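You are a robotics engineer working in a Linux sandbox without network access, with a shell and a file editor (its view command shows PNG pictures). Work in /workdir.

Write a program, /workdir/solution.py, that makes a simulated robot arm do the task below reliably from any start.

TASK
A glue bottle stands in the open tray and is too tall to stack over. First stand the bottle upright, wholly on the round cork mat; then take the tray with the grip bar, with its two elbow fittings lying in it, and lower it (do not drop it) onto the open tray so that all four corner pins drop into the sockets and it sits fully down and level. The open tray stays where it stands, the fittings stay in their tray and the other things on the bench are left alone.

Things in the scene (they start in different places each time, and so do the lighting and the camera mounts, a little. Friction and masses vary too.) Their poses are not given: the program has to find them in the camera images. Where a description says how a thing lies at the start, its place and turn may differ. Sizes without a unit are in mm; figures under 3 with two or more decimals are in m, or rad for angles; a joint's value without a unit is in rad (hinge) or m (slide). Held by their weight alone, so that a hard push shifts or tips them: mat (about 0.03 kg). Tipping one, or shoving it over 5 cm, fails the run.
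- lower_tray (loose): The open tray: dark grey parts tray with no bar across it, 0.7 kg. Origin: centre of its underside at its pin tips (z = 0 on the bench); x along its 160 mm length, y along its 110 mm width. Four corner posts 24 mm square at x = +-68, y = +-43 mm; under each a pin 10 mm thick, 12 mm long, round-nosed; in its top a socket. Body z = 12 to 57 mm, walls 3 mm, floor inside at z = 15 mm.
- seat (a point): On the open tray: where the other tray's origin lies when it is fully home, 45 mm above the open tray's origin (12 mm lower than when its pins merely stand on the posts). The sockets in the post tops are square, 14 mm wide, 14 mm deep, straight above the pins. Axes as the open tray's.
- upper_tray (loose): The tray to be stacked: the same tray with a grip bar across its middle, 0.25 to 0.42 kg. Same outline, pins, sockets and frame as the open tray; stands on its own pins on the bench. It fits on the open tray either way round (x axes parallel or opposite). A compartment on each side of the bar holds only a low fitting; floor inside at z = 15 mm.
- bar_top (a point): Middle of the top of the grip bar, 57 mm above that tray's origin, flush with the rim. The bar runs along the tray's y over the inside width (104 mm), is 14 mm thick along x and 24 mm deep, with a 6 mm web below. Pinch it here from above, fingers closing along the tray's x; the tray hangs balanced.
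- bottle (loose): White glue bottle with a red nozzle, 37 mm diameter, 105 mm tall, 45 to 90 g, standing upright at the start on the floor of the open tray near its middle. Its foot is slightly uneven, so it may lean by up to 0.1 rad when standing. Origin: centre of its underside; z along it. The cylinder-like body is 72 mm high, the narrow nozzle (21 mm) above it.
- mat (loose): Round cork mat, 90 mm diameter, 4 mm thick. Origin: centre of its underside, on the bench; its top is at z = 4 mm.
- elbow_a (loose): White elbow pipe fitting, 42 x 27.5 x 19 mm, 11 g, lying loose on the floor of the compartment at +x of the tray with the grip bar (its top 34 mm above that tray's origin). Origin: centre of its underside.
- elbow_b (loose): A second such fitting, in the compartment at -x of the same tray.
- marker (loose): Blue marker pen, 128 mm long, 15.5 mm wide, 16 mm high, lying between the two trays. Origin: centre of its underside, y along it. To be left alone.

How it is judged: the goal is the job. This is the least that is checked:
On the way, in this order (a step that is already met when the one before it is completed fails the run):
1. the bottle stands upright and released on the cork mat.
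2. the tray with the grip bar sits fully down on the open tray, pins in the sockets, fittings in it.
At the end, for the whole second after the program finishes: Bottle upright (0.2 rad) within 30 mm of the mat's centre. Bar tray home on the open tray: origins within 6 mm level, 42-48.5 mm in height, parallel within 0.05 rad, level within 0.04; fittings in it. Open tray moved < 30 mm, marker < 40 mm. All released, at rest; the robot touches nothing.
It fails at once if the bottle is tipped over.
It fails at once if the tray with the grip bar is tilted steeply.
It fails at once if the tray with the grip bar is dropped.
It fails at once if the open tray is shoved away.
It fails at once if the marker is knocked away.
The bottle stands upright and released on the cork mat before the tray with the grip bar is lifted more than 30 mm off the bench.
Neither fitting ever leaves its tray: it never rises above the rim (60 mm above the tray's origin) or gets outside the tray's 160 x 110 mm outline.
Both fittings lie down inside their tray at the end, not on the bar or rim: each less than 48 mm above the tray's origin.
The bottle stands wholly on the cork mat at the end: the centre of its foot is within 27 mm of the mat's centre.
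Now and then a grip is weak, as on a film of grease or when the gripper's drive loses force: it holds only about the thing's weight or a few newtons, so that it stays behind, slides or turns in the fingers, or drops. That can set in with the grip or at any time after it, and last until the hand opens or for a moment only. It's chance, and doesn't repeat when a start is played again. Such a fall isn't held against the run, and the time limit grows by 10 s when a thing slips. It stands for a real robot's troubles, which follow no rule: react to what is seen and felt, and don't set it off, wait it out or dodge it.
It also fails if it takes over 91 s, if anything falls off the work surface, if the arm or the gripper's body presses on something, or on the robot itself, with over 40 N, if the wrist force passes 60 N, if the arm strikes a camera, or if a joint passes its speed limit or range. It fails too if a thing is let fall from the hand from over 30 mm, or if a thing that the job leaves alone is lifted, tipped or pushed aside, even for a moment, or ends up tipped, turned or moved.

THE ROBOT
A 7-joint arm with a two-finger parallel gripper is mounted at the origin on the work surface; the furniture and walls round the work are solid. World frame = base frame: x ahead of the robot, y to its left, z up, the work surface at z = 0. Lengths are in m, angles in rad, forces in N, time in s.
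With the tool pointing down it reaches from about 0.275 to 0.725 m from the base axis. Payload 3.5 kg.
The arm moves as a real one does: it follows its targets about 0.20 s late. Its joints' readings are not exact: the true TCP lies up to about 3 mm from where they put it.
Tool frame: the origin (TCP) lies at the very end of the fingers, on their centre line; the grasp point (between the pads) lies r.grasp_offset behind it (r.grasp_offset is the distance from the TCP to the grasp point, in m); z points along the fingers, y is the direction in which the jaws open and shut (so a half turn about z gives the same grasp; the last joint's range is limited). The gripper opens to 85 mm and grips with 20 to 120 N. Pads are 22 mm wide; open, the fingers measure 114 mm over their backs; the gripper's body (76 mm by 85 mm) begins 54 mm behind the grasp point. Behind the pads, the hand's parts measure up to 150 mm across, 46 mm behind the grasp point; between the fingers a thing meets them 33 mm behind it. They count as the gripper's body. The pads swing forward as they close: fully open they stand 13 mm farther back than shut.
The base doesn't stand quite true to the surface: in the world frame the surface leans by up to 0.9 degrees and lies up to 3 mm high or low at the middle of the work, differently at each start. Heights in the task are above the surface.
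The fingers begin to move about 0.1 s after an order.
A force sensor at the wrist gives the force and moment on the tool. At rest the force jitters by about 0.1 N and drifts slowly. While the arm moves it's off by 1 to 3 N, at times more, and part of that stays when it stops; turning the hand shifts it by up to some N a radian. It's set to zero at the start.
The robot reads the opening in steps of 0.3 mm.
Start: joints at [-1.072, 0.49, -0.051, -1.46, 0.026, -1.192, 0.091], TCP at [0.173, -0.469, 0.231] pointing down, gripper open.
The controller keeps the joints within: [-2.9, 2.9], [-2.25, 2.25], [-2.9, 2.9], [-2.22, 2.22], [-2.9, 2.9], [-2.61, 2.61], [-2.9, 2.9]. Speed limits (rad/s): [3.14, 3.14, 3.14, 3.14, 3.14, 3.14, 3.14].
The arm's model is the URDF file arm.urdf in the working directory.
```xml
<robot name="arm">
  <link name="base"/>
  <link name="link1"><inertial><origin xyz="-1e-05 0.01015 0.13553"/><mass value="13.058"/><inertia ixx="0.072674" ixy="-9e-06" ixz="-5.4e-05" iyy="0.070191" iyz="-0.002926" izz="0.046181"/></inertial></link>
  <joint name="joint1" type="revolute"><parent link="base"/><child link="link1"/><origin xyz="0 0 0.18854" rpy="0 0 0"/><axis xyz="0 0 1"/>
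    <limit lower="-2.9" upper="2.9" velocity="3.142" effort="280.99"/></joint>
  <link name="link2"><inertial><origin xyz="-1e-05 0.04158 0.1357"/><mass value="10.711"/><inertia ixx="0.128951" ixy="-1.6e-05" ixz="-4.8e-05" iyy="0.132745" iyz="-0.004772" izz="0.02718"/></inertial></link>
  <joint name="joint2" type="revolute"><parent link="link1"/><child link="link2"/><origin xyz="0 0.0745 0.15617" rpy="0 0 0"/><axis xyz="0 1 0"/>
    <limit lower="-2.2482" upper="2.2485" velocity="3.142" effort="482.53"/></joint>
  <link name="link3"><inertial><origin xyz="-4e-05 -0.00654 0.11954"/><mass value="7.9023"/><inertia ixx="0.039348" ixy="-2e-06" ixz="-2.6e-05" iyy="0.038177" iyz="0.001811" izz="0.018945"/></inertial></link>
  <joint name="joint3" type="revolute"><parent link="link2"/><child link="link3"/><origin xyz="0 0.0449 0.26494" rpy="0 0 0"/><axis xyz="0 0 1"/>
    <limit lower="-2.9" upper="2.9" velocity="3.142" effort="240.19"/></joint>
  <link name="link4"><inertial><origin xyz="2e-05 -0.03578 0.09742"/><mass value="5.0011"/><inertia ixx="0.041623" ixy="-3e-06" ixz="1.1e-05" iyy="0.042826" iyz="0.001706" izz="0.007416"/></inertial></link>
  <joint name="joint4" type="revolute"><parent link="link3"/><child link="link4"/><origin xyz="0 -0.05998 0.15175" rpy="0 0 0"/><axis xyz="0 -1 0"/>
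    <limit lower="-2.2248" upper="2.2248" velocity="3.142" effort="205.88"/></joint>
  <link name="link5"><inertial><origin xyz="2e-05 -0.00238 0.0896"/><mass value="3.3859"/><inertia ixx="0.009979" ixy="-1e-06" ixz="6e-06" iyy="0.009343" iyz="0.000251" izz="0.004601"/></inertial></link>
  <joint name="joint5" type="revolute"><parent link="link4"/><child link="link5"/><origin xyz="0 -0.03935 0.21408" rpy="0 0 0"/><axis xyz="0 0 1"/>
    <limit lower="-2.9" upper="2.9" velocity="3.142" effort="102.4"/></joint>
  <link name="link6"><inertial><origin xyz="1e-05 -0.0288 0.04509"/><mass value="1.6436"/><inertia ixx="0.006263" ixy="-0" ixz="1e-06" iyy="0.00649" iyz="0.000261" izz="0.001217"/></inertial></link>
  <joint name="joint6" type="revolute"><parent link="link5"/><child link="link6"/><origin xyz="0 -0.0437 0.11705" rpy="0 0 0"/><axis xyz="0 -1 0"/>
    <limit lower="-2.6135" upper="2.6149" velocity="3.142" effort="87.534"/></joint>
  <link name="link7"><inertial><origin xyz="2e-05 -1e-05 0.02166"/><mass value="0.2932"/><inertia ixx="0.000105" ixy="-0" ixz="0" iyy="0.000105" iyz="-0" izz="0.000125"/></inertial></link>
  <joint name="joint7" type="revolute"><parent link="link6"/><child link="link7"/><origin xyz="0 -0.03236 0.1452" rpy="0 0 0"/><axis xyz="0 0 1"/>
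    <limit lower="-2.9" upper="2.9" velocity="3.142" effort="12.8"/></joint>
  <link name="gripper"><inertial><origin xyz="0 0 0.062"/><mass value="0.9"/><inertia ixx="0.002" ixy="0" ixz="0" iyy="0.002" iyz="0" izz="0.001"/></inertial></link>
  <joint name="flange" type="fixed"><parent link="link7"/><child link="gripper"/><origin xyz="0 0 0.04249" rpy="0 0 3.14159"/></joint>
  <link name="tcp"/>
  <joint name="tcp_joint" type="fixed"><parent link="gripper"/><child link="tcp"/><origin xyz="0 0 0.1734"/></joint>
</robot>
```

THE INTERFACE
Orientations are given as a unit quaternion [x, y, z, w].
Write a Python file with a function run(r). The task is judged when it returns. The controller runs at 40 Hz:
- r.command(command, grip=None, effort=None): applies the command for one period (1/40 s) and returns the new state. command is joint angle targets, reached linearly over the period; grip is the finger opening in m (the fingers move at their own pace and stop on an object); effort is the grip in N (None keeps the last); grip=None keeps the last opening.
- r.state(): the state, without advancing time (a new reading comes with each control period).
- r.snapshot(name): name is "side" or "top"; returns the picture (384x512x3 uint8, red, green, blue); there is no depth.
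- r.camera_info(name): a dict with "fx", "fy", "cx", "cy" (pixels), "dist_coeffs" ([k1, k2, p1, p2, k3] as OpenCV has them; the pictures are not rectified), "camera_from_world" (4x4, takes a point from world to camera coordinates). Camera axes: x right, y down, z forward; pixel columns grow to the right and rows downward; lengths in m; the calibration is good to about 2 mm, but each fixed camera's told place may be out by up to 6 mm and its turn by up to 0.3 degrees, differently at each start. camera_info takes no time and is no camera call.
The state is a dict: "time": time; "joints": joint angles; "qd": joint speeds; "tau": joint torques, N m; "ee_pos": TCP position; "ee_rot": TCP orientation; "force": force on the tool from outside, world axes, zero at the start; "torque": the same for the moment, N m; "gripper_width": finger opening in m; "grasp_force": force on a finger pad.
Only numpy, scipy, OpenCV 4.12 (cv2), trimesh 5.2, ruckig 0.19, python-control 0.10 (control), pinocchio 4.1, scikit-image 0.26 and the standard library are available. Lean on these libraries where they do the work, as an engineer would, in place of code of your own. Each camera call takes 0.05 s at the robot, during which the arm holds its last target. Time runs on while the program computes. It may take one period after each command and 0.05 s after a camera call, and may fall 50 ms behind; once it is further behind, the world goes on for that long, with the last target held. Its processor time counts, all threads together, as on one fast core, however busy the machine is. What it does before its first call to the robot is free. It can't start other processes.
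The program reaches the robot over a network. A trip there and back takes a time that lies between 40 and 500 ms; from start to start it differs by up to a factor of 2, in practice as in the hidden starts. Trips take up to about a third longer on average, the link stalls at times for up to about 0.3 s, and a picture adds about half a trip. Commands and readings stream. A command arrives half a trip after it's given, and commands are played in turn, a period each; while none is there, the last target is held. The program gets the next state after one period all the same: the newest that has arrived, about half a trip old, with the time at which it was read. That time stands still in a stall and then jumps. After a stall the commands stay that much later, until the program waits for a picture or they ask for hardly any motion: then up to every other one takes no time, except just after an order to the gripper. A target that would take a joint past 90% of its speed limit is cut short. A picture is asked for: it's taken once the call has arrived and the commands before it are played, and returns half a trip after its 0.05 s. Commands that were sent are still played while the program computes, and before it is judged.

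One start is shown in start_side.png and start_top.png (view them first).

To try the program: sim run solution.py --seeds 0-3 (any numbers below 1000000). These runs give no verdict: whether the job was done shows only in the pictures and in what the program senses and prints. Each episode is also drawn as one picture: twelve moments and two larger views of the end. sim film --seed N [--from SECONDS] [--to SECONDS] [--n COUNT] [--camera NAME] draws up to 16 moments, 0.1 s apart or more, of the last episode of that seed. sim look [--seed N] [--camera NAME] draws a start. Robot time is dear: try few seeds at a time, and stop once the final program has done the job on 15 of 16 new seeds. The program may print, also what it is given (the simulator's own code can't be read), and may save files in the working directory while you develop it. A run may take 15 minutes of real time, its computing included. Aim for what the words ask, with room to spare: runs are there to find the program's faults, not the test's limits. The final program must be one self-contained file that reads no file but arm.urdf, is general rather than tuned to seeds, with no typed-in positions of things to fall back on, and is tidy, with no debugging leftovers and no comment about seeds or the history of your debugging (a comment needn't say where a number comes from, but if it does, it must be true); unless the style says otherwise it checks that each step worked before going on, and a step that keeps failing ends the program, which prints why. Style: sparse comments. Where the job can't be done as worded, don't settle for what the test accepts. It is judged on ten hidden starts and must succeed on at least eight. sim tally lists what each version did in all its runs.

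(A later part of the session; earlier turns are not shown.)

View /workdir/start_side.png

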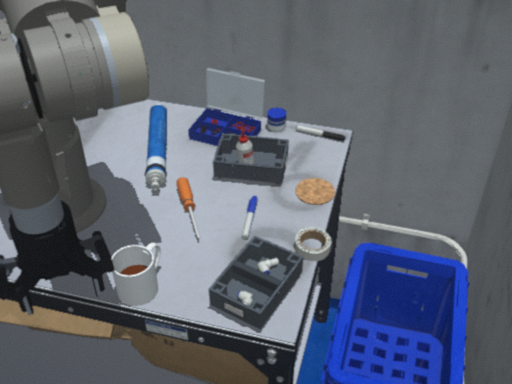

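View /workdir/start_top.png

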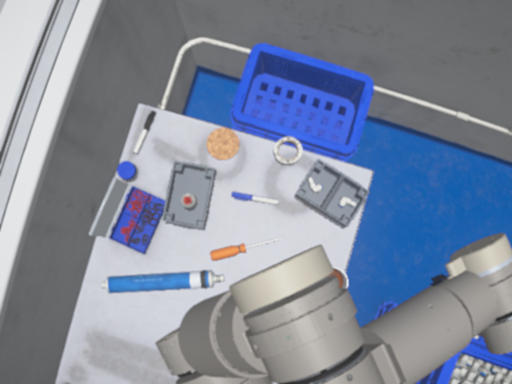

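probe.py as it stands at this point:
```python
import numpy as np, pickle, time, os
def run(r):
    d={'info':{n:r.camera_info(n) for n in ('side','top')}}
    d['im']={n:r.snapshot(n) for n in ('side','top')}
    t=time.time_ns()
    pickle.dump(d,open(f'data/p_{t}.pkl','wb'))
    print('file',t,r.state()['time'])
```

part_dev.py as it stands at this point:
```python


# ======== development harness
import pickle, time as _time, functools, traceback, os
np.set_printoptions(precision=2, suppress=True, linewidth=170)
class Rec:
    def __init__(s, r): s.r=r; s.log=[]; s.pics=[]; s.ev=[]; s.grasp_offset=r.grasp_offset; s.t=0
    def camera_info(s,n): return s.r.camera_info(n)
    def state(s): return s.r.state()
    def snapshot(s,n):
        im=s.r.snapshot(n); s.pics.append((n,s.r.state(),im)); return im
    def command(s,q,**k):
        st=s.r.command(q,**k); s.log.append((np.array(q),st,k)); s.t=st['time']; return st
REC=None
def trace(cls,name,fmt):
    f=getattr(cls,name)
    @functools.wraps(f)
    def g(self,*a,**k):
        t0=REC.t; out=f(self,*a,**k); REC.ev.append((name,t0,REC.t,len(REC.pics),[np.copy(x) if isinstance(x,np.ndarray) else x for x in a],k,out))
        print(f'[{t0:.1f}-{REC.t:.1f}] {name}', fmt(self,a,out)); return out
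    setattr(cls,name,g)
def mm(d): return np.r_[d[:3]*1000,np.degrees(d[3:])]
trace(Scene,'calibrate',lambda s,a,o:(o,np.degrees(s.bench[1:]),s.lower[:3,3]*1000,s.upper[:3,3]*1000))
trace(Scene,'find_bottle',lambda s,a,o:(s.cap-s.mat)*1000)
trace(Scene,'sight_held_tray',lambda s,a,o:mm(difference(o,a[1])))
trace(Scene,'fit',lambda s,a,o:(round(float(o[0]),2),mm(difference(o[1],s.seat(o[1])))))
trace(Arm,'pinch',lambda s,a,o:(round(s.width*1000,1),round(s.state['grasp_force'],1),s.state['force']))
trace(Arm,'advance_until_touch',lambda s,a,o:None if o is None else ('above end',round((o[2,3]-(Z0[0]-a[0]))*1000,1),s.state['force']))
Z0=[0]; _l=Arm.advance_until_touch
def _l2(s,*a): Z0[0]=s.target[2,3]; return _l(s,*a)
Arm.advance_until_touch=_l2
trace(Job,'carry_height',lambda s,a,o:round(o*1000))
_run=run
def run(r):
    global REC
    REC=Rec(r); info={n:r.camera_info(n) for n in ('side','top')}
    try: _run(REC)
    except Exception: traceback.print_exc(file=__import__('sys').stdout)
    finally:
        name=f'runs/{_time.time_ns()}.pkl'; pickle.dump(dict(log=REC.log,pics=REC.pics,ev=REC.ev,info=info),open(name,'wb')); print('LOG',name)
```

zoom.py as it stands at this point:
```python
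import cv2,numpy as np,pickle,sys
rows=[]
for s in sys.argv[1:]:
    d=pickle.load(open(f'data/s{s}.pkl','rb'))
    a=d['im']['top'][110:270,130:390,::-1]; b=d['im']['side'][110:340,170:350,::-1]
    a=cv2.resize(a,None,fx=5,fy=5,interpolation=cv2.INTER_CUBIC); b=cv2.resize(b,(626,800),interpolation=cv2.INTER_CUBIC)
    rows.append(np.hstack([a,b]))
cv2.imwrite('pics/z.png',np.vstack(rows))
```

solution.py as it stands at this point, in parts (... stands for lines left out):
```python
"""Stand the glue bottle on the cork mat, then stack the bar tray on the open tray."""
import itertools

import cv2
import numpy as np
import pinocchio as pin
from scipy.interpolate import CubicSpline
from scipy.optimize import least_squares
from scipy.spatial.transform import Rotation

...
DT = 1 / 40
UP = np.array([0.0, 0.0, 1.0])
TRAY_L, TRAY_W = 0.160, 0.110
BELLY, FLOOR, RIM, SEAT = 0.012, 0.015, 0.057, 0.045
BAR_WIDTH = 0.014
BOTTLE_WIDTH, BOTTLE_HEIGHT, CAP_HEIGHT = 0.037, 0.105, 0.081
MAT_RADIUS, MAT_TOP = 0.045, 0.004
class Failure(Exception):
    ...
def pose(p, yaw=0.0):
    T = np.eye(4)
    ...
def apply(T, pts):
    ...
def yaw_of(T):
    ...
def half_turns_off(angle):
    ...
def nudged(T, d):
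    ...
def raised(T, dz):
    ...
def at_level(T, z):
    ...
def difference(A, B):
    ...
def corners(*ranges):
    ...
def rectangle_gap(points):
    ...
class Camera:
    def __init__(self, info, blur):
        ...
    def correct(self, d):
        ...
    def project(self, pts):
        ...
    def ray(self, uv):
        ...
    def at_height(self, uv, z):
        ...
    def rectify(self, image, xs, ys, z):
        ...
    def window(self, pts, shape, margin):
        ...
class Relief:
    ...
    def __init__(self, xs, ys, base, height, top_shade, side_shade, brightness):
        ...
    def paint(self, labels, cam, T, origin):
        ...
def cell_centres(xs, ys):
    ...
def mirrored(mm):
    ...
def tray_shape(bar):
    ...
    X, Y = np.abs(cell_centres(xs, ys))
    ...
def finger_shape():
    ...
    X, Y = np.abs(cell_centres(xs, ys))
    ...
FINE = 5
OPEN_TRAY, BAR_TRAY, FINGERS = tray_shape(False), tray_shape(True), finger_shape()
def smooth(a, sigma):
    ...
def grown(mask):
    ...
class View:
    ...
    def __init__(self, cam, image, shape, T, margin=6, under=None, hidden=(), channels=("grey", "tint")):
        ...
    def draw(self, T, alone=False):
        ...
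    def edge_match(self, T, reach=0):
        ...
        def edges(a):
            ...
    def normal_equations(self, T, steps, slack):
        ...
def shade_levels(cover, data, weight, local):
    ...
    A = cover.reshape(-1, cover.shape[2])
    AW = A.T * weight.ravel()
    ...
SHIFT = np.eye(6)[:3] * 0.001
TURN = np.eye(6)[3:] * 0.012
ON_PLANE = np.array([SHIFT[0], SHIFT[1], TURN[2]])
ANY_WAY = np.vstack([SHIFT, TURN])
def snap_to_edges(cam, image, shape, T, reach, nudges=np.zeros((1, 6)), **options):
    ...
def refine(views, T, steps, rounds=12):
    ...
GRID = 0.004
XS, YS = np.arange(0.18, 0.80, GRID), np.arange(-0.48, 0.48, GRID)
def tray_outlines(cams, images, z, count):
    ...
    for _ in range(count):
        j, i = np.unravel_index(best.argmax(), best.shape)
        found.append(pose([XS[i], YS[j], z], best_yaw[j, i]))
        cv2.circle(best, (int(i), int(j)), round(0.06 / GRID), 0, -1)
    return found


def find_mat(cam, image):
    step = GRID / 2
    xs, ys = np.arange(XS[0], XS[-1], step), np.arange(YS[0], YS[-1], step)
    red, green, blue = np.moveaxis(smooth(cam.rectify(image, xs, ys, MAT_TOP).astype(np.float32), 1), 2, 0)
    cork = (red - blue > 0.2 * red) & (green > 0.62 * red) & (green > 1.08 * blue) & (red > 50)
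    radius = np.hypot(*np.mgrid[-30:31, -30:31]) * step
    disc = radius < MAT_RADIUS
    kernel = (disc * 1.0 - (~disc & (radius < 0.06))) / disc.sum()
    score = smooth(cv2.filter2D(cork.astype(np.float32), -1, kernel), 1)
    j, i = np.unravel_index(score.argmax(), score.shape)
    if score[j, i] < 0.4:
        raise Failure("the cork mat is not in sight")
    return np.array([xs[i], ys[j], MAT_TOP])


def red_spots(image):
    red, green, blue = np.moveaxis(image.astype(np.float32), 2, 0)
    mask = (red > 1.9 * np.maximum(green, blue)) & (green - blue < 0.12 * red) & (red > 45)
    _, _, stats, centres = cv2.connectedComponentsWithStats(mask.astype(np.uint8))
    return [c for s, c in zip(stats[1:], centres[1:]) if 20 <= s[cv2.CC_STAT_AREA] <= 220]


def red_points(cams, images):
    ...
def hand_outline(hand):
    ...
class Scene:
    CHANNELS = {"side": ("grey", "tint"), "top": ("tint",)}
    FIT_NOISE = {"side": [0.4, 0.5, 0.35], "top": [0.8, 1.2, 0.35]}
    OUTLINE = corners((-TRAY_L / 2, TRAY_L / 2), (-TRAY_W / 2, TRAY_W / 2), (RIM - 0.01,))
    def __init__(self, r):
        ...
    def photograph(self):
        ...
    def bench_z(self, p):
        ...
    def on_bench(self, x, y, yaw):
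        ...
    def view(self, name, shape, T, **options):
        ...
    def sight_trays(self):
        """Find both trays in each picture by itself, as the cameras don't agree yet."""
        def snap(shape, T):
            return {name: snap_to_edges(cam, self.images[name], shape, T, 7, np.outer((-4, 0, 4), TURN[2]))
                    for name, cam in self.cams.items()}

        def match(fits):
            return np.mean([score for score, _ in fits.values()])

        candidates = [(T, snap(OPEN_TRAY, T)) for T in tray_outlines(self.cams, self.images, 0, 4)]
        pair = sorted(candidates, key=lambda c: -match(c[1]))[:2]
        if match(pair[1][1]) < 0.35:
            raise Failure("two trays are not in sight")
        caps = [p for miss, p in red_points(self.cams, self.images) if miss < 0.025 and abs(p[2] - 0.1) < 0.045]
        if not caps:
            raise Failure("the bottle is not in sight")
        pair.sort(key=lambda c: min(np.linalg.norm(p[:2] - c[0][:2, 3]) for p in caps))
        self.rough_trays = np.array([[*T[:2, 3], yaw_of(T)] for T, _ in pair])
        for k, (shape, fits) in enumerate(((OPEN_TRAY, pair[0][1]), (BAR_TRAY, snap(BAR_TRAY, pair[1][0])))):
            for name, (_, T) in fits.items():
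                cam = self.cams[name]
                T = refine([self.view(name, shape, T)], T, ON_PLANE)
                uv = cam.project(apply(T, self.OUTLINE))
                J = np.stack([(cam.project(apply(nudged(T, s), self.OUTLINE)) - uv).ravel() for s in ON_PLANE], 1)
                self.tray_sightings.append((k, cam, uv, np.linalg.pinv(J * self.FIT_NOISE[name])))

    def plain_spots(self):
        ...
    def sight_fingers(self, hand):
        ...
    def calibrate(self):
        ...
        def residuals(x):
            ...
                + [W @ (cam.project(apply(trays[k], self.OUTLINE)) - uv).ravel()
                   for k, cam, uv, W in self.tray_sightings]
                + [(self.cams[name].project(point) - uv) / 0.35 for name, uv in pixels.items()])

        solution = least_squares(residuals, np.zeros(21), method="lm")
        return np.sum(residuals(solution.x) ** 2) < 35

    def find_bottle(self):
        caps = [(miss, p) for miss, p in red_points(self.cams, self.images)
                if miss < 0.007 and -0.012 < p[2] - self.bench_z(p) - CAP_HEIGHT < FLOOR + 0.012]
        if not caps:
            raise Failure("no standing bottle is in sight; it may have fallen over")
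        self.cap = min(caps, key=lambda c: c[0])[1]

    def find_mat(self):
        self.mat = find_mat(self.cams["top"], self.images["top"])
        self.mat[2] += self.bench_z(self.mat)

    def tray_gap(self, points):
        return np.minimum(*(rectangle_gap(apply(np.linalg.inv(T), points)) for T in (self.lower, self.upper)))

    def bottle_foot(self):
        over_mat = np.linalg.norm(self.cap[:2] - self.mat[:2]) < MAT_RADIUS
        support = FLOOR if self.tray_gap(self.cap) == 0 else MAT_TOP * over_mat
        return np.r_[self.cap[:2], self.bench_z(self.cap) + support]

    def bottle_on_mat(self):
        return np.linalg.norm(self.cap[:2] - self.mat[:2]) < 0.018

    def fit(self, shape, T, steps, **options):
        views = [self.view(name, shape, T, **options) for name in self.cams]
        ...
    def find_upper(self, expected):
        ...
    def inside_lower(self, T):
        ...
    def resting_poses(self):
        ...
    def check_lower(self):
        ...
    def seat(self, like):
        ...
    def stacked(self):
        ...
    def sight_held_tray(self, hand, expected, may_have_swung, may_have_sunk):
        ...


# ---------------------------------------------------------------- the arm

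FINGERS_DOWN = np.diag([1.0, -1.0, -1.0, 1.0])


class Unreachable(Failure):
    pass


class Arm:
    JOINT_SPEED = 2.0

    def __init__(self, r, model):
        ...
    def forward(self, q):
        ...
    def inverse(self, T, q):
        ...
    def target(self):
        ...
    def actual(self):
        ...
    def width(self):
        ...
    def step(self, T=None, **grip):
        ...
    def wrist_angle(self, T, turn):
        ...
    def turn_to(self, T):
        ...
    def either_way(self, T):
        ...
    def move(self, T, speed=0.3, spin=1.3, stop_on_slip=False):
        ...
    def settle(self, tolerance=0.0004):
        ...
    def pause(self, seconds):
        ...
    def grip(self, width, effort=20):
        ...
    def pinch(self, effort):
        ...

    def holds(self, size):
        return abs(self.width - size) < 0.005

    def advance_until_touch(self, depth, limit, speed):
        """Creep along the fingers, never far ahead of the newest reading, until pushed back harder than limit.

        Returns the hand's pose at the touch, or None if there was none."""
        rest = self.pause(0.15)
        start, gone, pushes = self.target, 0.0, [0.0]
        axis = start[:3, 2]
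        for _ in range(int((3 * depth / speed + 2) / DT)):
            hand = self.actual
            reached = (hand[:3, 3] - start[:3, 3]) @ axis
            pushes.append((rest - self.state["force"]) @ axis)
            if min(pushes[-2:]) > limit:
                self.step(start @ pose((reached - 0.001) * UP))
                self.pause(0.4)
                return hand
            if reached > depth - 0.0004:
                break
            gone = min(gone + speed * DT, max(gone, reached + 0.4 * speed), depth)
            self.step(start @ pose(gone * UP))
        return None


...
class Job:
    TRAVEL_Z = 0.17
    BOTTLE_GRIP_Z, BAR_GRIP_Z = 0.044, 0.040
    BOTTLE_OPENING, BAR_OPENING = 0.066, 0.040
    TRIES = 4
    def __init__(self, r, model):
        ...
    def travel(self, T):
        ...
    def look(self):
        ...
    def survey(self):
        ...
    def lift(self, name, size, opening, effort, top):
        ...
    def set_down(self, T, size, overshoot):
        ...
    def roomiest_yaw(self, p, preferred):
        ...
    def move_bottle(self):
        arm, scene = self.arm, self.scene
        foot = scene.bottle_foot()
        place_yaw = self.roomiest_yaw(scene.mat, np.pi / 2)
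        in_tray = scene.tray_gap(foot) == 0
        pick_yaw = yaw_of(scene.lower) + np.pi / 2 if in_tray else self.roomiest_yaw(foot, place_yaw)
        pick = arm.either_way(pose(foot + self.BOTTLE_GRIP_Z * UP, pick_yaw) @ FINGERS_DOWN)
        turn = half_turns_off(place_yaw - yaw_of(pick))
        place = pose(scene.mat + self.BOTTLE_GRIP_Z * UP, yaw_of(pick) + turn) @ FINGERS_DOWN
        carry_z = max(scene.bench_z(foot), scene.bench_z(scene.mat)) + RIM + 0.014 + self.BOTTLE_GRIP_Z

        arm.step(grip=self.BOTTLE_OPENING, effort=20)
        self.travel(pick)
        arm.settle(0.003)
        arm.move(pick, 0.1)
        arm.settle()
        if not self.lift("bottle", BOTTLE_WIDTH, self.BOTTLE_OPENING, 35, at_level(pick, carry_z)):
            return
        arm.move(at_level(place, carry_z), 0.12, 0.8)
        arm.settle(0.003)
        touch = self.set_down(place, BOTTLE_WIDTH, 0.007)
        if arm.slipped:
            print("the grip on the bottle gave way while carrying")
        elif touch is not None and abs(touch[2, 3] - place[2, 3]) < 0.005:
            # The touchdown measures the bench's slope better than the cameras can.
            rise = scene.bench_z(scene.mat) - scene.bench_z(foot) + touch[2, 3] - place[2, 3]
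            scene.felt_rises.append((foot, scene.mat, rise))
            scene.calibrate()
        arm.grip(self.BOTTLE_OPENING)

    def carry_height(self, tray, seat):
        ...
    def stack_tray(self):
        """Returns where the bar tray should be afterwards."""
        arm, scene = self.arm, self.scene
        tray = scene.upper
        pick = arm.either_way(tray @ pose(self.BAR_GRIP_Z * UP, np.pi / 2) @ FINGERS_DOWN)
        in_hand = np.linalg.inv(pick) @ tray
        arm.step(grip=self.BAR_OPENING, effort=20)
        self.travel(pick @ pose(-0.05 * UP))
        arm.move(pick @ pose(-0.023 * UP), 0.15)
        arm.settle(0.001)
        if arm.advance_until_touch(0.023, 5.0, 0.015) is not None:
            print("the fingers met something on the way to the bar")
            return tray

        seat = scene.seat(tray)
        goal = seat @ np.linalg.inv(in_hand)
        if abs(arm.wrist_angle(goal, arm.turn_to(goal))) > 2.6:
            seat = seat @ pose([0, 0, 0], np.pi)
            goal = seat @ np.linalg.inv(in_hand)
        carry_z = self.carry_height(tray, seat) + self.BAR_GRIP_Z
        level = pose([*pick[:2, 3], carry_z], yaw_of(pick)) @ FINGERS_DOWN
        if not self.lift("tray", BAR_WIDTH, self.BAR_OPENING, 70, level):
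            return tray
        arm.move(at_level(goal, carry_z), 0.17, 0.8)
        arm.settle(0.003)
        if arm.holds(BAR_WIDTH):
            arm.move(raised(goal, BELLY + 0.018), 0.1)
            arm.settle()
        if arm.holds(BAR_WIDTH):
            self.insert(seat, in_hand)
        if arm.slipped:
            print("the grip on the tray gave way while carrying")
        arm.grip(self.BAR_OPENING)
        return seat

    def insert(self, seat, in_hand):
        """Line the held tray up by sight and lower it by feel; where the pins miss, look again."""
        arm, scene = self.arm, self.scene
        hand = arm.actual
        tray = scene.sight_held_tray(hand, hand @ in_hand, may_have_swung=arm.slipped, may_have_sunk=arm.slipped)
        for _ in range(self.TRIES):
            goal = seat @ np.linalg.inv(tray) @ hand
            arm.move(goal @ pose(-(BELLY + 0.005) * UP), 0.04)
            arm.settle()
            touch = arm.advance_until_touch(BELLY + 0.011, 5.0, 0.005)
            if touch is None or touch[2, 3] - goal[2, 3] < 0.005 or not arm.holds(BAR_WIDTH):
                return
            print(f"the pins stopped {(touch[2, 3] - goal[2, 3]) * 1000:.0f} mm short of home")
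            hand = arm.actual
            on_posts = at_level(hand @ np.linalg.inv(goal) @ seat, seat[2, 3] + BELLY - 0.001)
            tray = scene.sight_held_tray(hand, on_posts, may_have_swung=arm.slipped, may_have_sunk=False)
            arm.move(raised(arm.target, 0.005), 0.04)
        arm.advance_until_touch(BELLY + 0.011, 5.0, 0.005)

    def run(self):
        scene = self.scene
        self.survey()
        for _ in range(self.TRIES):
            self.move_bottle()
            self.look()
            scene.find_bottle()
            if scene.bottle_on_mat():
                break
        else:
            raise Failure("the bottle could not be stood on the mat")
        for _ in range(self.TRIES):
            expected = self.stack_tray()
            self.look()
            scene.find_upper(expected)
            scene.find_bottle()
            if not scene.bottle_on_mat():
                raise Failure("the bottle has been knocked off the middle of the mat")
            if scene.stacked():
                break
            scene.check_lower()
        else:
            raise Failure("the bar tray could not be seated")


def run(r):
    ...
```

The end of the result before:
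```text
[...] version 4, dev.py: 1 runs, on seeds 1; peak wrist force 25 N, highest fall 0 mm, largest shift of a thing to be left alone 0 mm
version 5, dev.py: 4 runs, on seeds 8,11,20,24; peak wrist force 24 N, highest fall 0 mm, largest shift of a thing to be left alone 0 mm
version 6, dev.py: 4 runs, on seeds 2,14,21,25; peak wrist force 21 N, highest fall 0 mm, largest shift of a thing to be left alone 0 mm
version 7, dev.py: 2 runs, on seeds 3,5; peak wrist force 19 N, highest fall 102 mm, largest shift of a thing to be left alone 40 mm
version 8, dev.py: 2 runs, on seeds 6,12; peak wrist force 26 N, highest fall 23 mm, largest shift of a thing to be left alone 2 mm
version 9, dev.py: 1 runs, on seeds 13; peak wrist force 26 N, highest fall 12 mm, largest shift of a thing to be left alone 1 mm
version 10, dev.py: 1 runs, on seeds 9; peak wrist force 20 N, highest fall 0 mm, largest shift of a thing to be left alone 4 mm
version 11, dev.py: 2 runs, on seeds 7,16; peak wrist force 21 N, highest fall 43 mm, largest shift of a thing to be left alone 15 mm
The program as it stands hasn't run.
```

```bash
cd /workdir; python3 - <<'E'
s=open('part_vision.py').read()
def rep(a,b):
    global s
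    assert s.count(a)==1,a
    s=s.replace(a,b)
s=s[:s.index("def red_spots")]+'''def red_mask(image):
    red, green, blue = np.moveaxis(image.astype(np.float32), 2, 0)
    return ((red > 1.9 * np.maximum(green, blue)) & (green - blue < 0.12 * red) & (red > 45)).astype(np.uint8)


def cap_sized_spots(image):
    _, _, stats, centres = cv2.connectedComponentsWithStats(red_mask(image))
    return [c for s, c in zip(stats[1:], centres[1:]) if 25 <= s[cv2.CC_STAT_AREA] <= 150]
'''
open('part_vision.py','w').write(s)
s=open('part_task.py').read()
rep('''        caps = [p for miss, p in red_points(self.cams, self.images) if miss < 0.025 and abs(p[2] - 0.1) < 0.045]
''','''        caps = [self.cams["top"].at_height(uv, FLOOR + CAP_HEIGHT) for uv in cap_sized_spots(self.images["top"])]
''')
a=s.index("    def find_bottle"); b=s.index("    def find_mat")
s=s[:a]+'''    def find_bottle(self):
        """The red spot in the top picture that the side camera also sees at a standing cap's height."""
        top, side = self.cams["top"], self.cams["side"]
        red = smooth(red_mask(self.images["side"]).astype(np.float32), 2)
        best = 0.4
        self.cap = None
        for uv in cap_sized_spots(self.images["top"]):
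            cap = top.at_height(uv, self.support_z(top.at_height(uv, CAP_HEIGHT)) + CAP_HEIGHT)
            share = cv2.getRectSubPix(red, (1, 1), side.project(cap).tolist()).item()
            if share > best:
                best, self.cap = share, cap
        if self.cap is None:
            raise Failure("no standing bottle is in sight; it may have fallen over")

'''+s[b:]
rep('''    def bottle_foot(self):
        over_mat = np.linalg.norm(self.cap[:2] - self.mat[:2]) < MAT_RADIUS
        support = FLOOR if self.tray_gap(self.cap) == 0 else MAT_TOP * over_mat
        return np.r_[self.cap[:2], self.bench_z(self.cap) + support]
''','''    def support_z(self, p):
        over_mat = np.linalg.norm(p[:2] - self.mat[:2]) < MAT_RADIUS
        return self.bench_z(p) + (FLOOR if self.tray_gap(p) == 0 else MAT_TOP * over_mat)
''')
rep("foot = scene.bottle_foot()","foot = scene.cap - CAP_HEIGHT * UP")
rep("Returns the hand's pose at the touch, or None if there was none.","Returns the hand's pose at the touch and the force on it, or None if there was no touch.")
rep('''                self.step(start @ pose((reached - 0.001) * UP))
                self.pause(0.4)
                return hand
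            if reached''','''                gone = reached - 0.001
                self.step(start @ pose(gone * UP))
                push = self.pause(0.4) - rest
                if -push @ axis > limit:
                    return Touch(hand, push)
            if reached''')
rep('''class Unreachable(Failure):''','''class Touch(NamedTuple):
    hand: np.ndarray
    push: np.ndarray


class Unreachable(Failure):''')
rep("if arm.advance_until_touch(0.023, 5.0, 0.015) is not None:","if arm.advance_until_touch(0.023, 5.0, 0.015):")
rep('''        elif touch is not None and abs(touch[2, 3] - place[2, 3]) < 0.005:''','''        elif touch and abs(touch.hand[2, 3] - place[2, 3]) < 0.005:''')
rep("+ touch[2, 3] - place[2, 3]\n","+ touch.hand[2, 3] - place[2, 3]\n")
a=s.index("            if touch is None or"); b=s.index("    def run(self)")
s=s[:a]+'''            short = touch.hand[2, 3] - goal[2, 3] if touch else 0.0
            if short < 0.005 or not arm.holds(BAR_WIDTH):
                return
            print(f"the pins stopped {short * 1000:.0f} mm short of home")
            hand = arm.actual
            on_posts = at_level(hand @ np.linalg.inv(goal) @ seat, seat[2, 3] + BELLY - 0.001)
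            tray = scene.sight_held_tray(hand, on_posts, may_have_swung=arm.slipped, may_have_sunk=False)
            if np.linalg.norm(tray[:2, 3] - seat[:2, 3]) < 0.003:
                # It looks right, so go by the way the sockets' edges push on the pins' noses.
                seat = seat.copy()
                seat[:2, 3] += 0.003 * touch.push[:2] / max(np.linalg.norm(touch.push[:2]), 1.0)
            arm.move(raised(arm.target, 0.005), 0.04)

'''+s[b:]
open('part_task.py','w').write(s)
s=open('part_vision.py').read()
rep("import itertools\n","import itertools\nfrom typing import NamedTuple\n")
open('part_vision.py','w').write(s)
s=open('part_dev.py').read()
rep("round((o[2,3]-(Z0[0]-a[0]))*1000,1),s.state['force'])","round((o.hand[2,3]-(Z0[0]-a[0]))*1000,1),o.push)")
rep("REC.ev.append((name,t0,REC.t,len(REC.pics),[np.copy(x) if isinstance(x,np.ndarray) else x for x in a],k,out))","name=='sight_held_tray' and REC.ev.append((name,t0,REC.t,len(REC.pics),a,k,out))")
open('part_dev.py','w').write(s)
E
cat part_vision.py part_task.py > solution.py
sim run probe.py --seeds 30-79 > probe.log; grep -E "^seed|file" probe.log | paste - - | awk '{gsub(":","",$2); system("mv data/p_"$7".pkl data/s"$2".pkl")}'
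cat > t11.py <<'E'
from solution import *
import pickle,time,solution
np.set_printoptions(precision=2,suppress=True,linewidth=200)
class R:
    def __init__(s,d): s.d=d
    def camera_info(s,n): return s.d['info'][n]
    def snapshot(s,n): return s.d['im'][n]
tiles=[]
for s in range(80):
    sc=Scene(R(pickle.load(open(f'data/s{s}.pkl','rb')))); sc.photograph()
    try:
        sc.sight_trays(); p=np.r_[sc.rough_trays[:,:2].mean(0),.17]
        sc.finger_sighting=(p,{}); ok=sc.calibrate(); sc.find_mat(); sc.find_bottle()
    except Failure as e: print(s,'FAIL',e); continue
    red=smooth(red_mask(sc.images['side']).astype(np.float32),2); sh=cv2.getRectSubPix(red,(1,1),sc.cams['side'].project(sc.cap).tolist()).item()
    st=cv2.connectedComponentsWithStats(red_mask(sc.images['top'])); u,v=np.int32(sc.cams['top'].project(sc.cap)); area=st[2][st[1][v,u],4]
    f=[sc.fit(a,T,ANY_WAY) for a,T in ((OPEN_TRAY,sc.lower),(BAR_TRAY,sc.upper))]
    print(s,ok,round(sh,2),area,apply(np.linalg.inv(sc.lower),sc.cap)[:2]*1000,round(sc.tray_gap(sc.mat)*1000),np.array([x[0] for x in f]),[np.abs(difference(x[1],T)[:3]).max().round(4).item()*1000 for x,T in zip(f,(sc.lower,sc.upper))],np.degrees(sc.bench[1:]))
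    im=sc.images['top'][:,:,::-1].copy(); c=sc.cams['top']
    for T,col in ((sc.lower,(0,255,0)),(sc.upper,(0,255,255))): cv2.polylines(im,[np.int32(c.project(apply(T,BAR_TRAY.box[[1,3,7,5]]))*16)],True,col,1,shift=4)
    cv2.circle(im,np.int32(c.project(sc.mat)).tolist(),17,(255,0,0),1)
    if s>=30: tiles.append(im[100:280,125:385])
while len(tiles)%8: tiles.append(tiles[0]*0)
cv2.imwrite('pics/z.png',np.vstack([np.hstack(tiles[i:i+8]) for i in range(0,len(tiles),8)]))
E
python3 t11.py
```

View /workdir/pics/z.png

```text
0 True 0.82 36 [  6.92 -15.06] 67 [0.67 0.79] [1.1, 0.8] [-0.02  0.24]
1 True 0.96 38 [-1.71 -9.5 ] 41 [0.82 0.8 ] [0.8, 1.0] [-0.03  0.15]
2 True 0.86 37 [10.7   1.52] 71 [0.66 0.72] [0.7, 1.1] [0.3  0.12]
3 True 0.74 36 [15.33  3.83] 72 [0.71 0.73] [1.1, 2.8] [ 0.37 -0.09]
4 True 0.76 36 [ 2.94 -2.54] 72 [0.91 0.85] [0.9, 0.8] [0.06 0.34]
5 True 0.97 38 [-3.06 -1.34] 62 [0.85 0.74] [2.1, 1.0] [0.15 0.95]
6 True 0.85 27 [6.39 1.5 ] 67 [0.86 0.8 ] [0.3, 0.5] [-0.21  0.15]
7 True 0.95 41 [-12.49   0.3 ] 65 [0.86 0.73] [0.6, 0.5] [0.32 0.32]
8 True 0.96 39 [0.73 2.65] 37 [0.8  0.82] [0.7, 0.7] [0.1  0.18]
9 True 0.91 36 [-6.53 -4.05] 73 [0.73 0.76] [0.7, 0.7] [-0.21  0.14]
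10 True 0.71 29 [-17.57  -5.33] 64 [0.75 0.76] [0.2, 0.6] [-0.21  0.38]
11 True 0.75 34 [5.01 5.78] 73 [0.77 0.72] [0.7, 0.7] [0.1  0.09]
12 True 0.84 35 [14.71  0.44] 82 [0.87 0.79] [0.7, 0.5] [0.3  0.12]
13 True 0.77 30 [-3.51  1.73] 61 [0.85 0.82] [0.3, 0.3] [-0.15  0.15]
14 True 0.9 41 [ -1.08 -13.49] 84 [0.59 0.7 ] [1.4, 1.2] [-0.24  0.08]
15 True 0.74 196545 [-21.71 -11.09] 66 [0.74 0.78] [0.4, 1.5] [-0.07  0.37]
16 True 0.95 37 [-17.98  -7.77] 50 [0.87 0.8 ] [0.5, 0.6] [ 0.08 -0.14]
17 True 0.89 32 [  6.43 -10.49] 88 [0.77 0.8 ] [0.5, 1.0] [0.04 0.36]
18 True 0.94 35 [ 1.19 -1.64] 67 [0.76 0.83] [0.9, 1.1] [0.28 0.38]
19 True 0.97 33 [-16.48  10.87] 70 [0.84 0.75] [1.1, 0.2] [0.34 0.52]
20 True 0.9 196503 [2.34 8.89] 56 [0.41 0.48] [2.9, 1.6] [ 0.3  -0.69]
21 True 0.77 196564 [-0.35 -6.31] 73 [0.69 0.7 ] [1.5, 0.5] [-0.21 -0.15]
22 True 0.9 37 [23.39 -1.59] 66 [0.79 0.72] [1.1, 0.8] [-0.31  0.34]
23 True 0.79 32 [-3.61 -6.43] 103 [0.77 0.63] [0.7, 0.3] [ 0.18 -0.13]
24 True 0.98 37 [-9.99  3.21] 43 [0.72 0.8 ] [2.9, 2.0] [0.44 0.71]
25 True 0.82 30 [-16.5   -1.13] 66 [0.8  0.66] [0.8, 1.1] [-0.23 -0.36]
26 True 0.8 36 [16.62 -1.11] 64 [0.83 0.74] [0.7, 0.5] [0.01 0.01]
27 True 0.94 35 [-9.62  7.35] 83 [0.7  0.78] [1.4, 0.4] [0.04 0.25]
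28 True 0.71 39 [ 3.28 -3.43] 83 [0.71 0.75] [0.5, 1.3] [0.29 0.1 ]
29 True 0.86 37 [-2.99 -0.95] 73 [0.9  0.81] [0.8, 1.0] [-0.1  -0.12]
30 True 0.79 30 [ 2.21 -4.56] 78 [0.61 0.68] [0.5, 0.2] [ 0.31 -0.08]
31 True 0.96 38 [-14.5   12.01] 70 [0.66 0.66] [0.5, 0.2] [0.35 0.16]
32 True 0.87 36 [-1.3  -1.57] 78 [0.8  0.83] [0.6, 0.3] [0.15 0.22]
33 True 0.9 38 [23.55 -8.18] 77 [0.79 0.71] [0.3, 0.6] [-0.2  -0.02]
34 True 0.72 196556 [26.78 -2.8 ] 61 [0.65 0.68] [0.5, 0.8] [-0.29  0.19]
35 True 0.95 29 [18.9  4.1] 79 [0.89 0.77] [0.8, 0.6] [0.07 0.13]
36 True 0.69 33 [-15.45  -7.87] 85 [0.81 0.85] [0.6, 1.0] [-0.3   0.16]
37 True 0.94 36 [ -2.18 -10.02] 90 [0.85 0.83] [0.7, 0.8] [ 0.07 -0.31]
38 True 0.78 33 [18.92 -2.99] 68 [0.76 0.83] [0.6, 0.3] [0.15 0.06]
39 True 0.73 34 [6.75 0.48] 47 [0.79 0.74] [0.9, 0.3] [0.18 0.28]
40 True 0.92 35 [31.33 -2.74] 59 [0.77 0.82] [0.4, 0.8] [-0.25  0.08]
41 True 0.82 32 [-10.52   3.13] 86 [0.83 0.82] [0.6, 2.2] [-0.12 -0.12]
42 FAIL the bottle is not in sight
43 True 0.91 39 [  0.27 -12.58] 102 [0.86 0.78] [0.8, 1.0] [-0.09 -0.01]
44 True 0.74 37 [20.29 -4.51] 76 [0.73 0.72] [1.1, 0.6] [ 0.25 -0.23]
45 FAIL two trays are not in sight
46 True 0.97 41 [-15.04   1.81] 55 [0.78 0.8 ] [0.7, 0.4] [ 0.14 -0.08]
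47 True 0.9 38 [-6.49  5.06] 96 [0.89 0.83] [0.6, 0.8] [-0.06 -0.06]
48 True 0.88 35 [12.94  2.83] 64 [0.75 0.84] [0.9, 0.9] [-0.   -0.01]
49 True 0.78 31 [-8.78 -7.88] 75 [0.81 0.71] [0.6, 0.9] [0.11 0.54]
50 True 0.73 37 [-8.46 -8.04] 92 [0.62 0.61] [0.5, 0.8] [-0.25  0.08]
51 True 0.93 38 [ 1.07 -2.66] 59 [0.76 0.75] [1.3, 1.3] [ 0.17 -0.06]
52 True 0.88 36 [ 6.48 -9.43] 58 [0.82 0.69] [1.1, 1.0] [-0.2  -0.05]
53 True 0.96 39 [ 7.52 -2.86] 81 [0.81 0.83] [0.7, 0.9] [-0.17 -0.02]
54 FAIL no standing bottle is in sight; it may have fallen over
55 True 0.94 39 [3.16 8.87] 83 [0.77 0.73] [0.4, 0.8] [-0.02  0.04]
56 True 0.85 34 [-7.94 -7.3 ] 84 [0.81 0.73] [0.6, 0.7] [ 0.13 -0.24]
57 True 0.89 36 [-13.22  -7.52] 81 [0.83 0.83] [0.8, 1.0] [0.04 0.24]
58 True 0.88 30 [-6.6  -4.23] 78 [0.69 0.72] [0.5, 2.1] [-0.22  0.23]
59 True 0.93 35 [-14.21   7.99] 91 [0.87 0.84] [0.6, 0.8] [-0.02 -0.16]
60 True 0.93 33 [11.88  1.3 ] 46 [0.82 0.81] [0.9, 0.9] [0.09 0.19]
61 True 0.94 35 [4.32 2.69] 66 [0.87 0.75] [1.4, 0.8] [0.12 0.34]
62 True 0.88 36 [11.   -4.17] 68 [0.81 0.79] [2.5, 1.1] [ 0.22 -0.1 ]
63 FAIL the bottle is not in sight
64 True 0.95 41 [ 9.02 -1.14] 107 [0.84 0.82] [0.8, 1.1] [-0.13  0.24]
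65 True 0.86 33 [-15.55  -3.49] 54 [0.71 0.48] [2.8, 5.8] [-0.1   1.09]
66 True 0.82 35 [12.67  9.71] 76 [0.82 0.72] [1.3, 1.4] [0.34 0.39]
67 True 0.95 34 [20.38 -0.15] 63 [0.88 0.62] [1.5, 0.7] [-0.    0.25]
68 True 0.81 28 [-9.94 -6.48] 91 [0.72 0.74] [0.5, 0.4] [0.26 0.1 ]
69 True 0.74 31 [ 0.48 -0.41] 88 [0.75 0.75] [0.2, 0.8] [0.33 0.5 ]
70 True 0.77 28 [15.71  7.62] 72 [0.83 0.72] [0.3, 1.2] [0.42 0.42]
71 FAIL the bottle is not in sight
72 True 0.84 30 [1.34 5.88] 86 [0.66 0.58] [1.6, 1.1] [0.08 0.13]
73 True 0.85 36 [ -8.5 -11. ] 77 [0.75 0.67] [0.4, 1.8] [0.22 0.21]
74 True 0.94 36 [10.9  6.2] 70 [0.67 0.63] [0.9, 1.4] [-0.17 -0.59]
75 True 0.84 36 [-6.5   8.22] 71 [0.65 0.73] [1.3, 1.4] [-0.24  0.5 ]
76 True 0.96 33 [-6.38 -6.87] 55 [0.8 0.7] [1.0, 0.4] [0.09 0.13]
77 True 0.98 34 [-11.42   7.73] 83 [0.67 0.74] [0.4, 0.2] [-0.39 -0.05]
78 True 0.95 37 [10.61  1.44] 106 [0.92 0.85] [1.3, 0.5] [-0.04  0.32]
79 True 0.77 196545 [-6.13  5.57] 63 [0.83 0.71] [0.4, 0.7] [ 0.24 -0.2 ]
```

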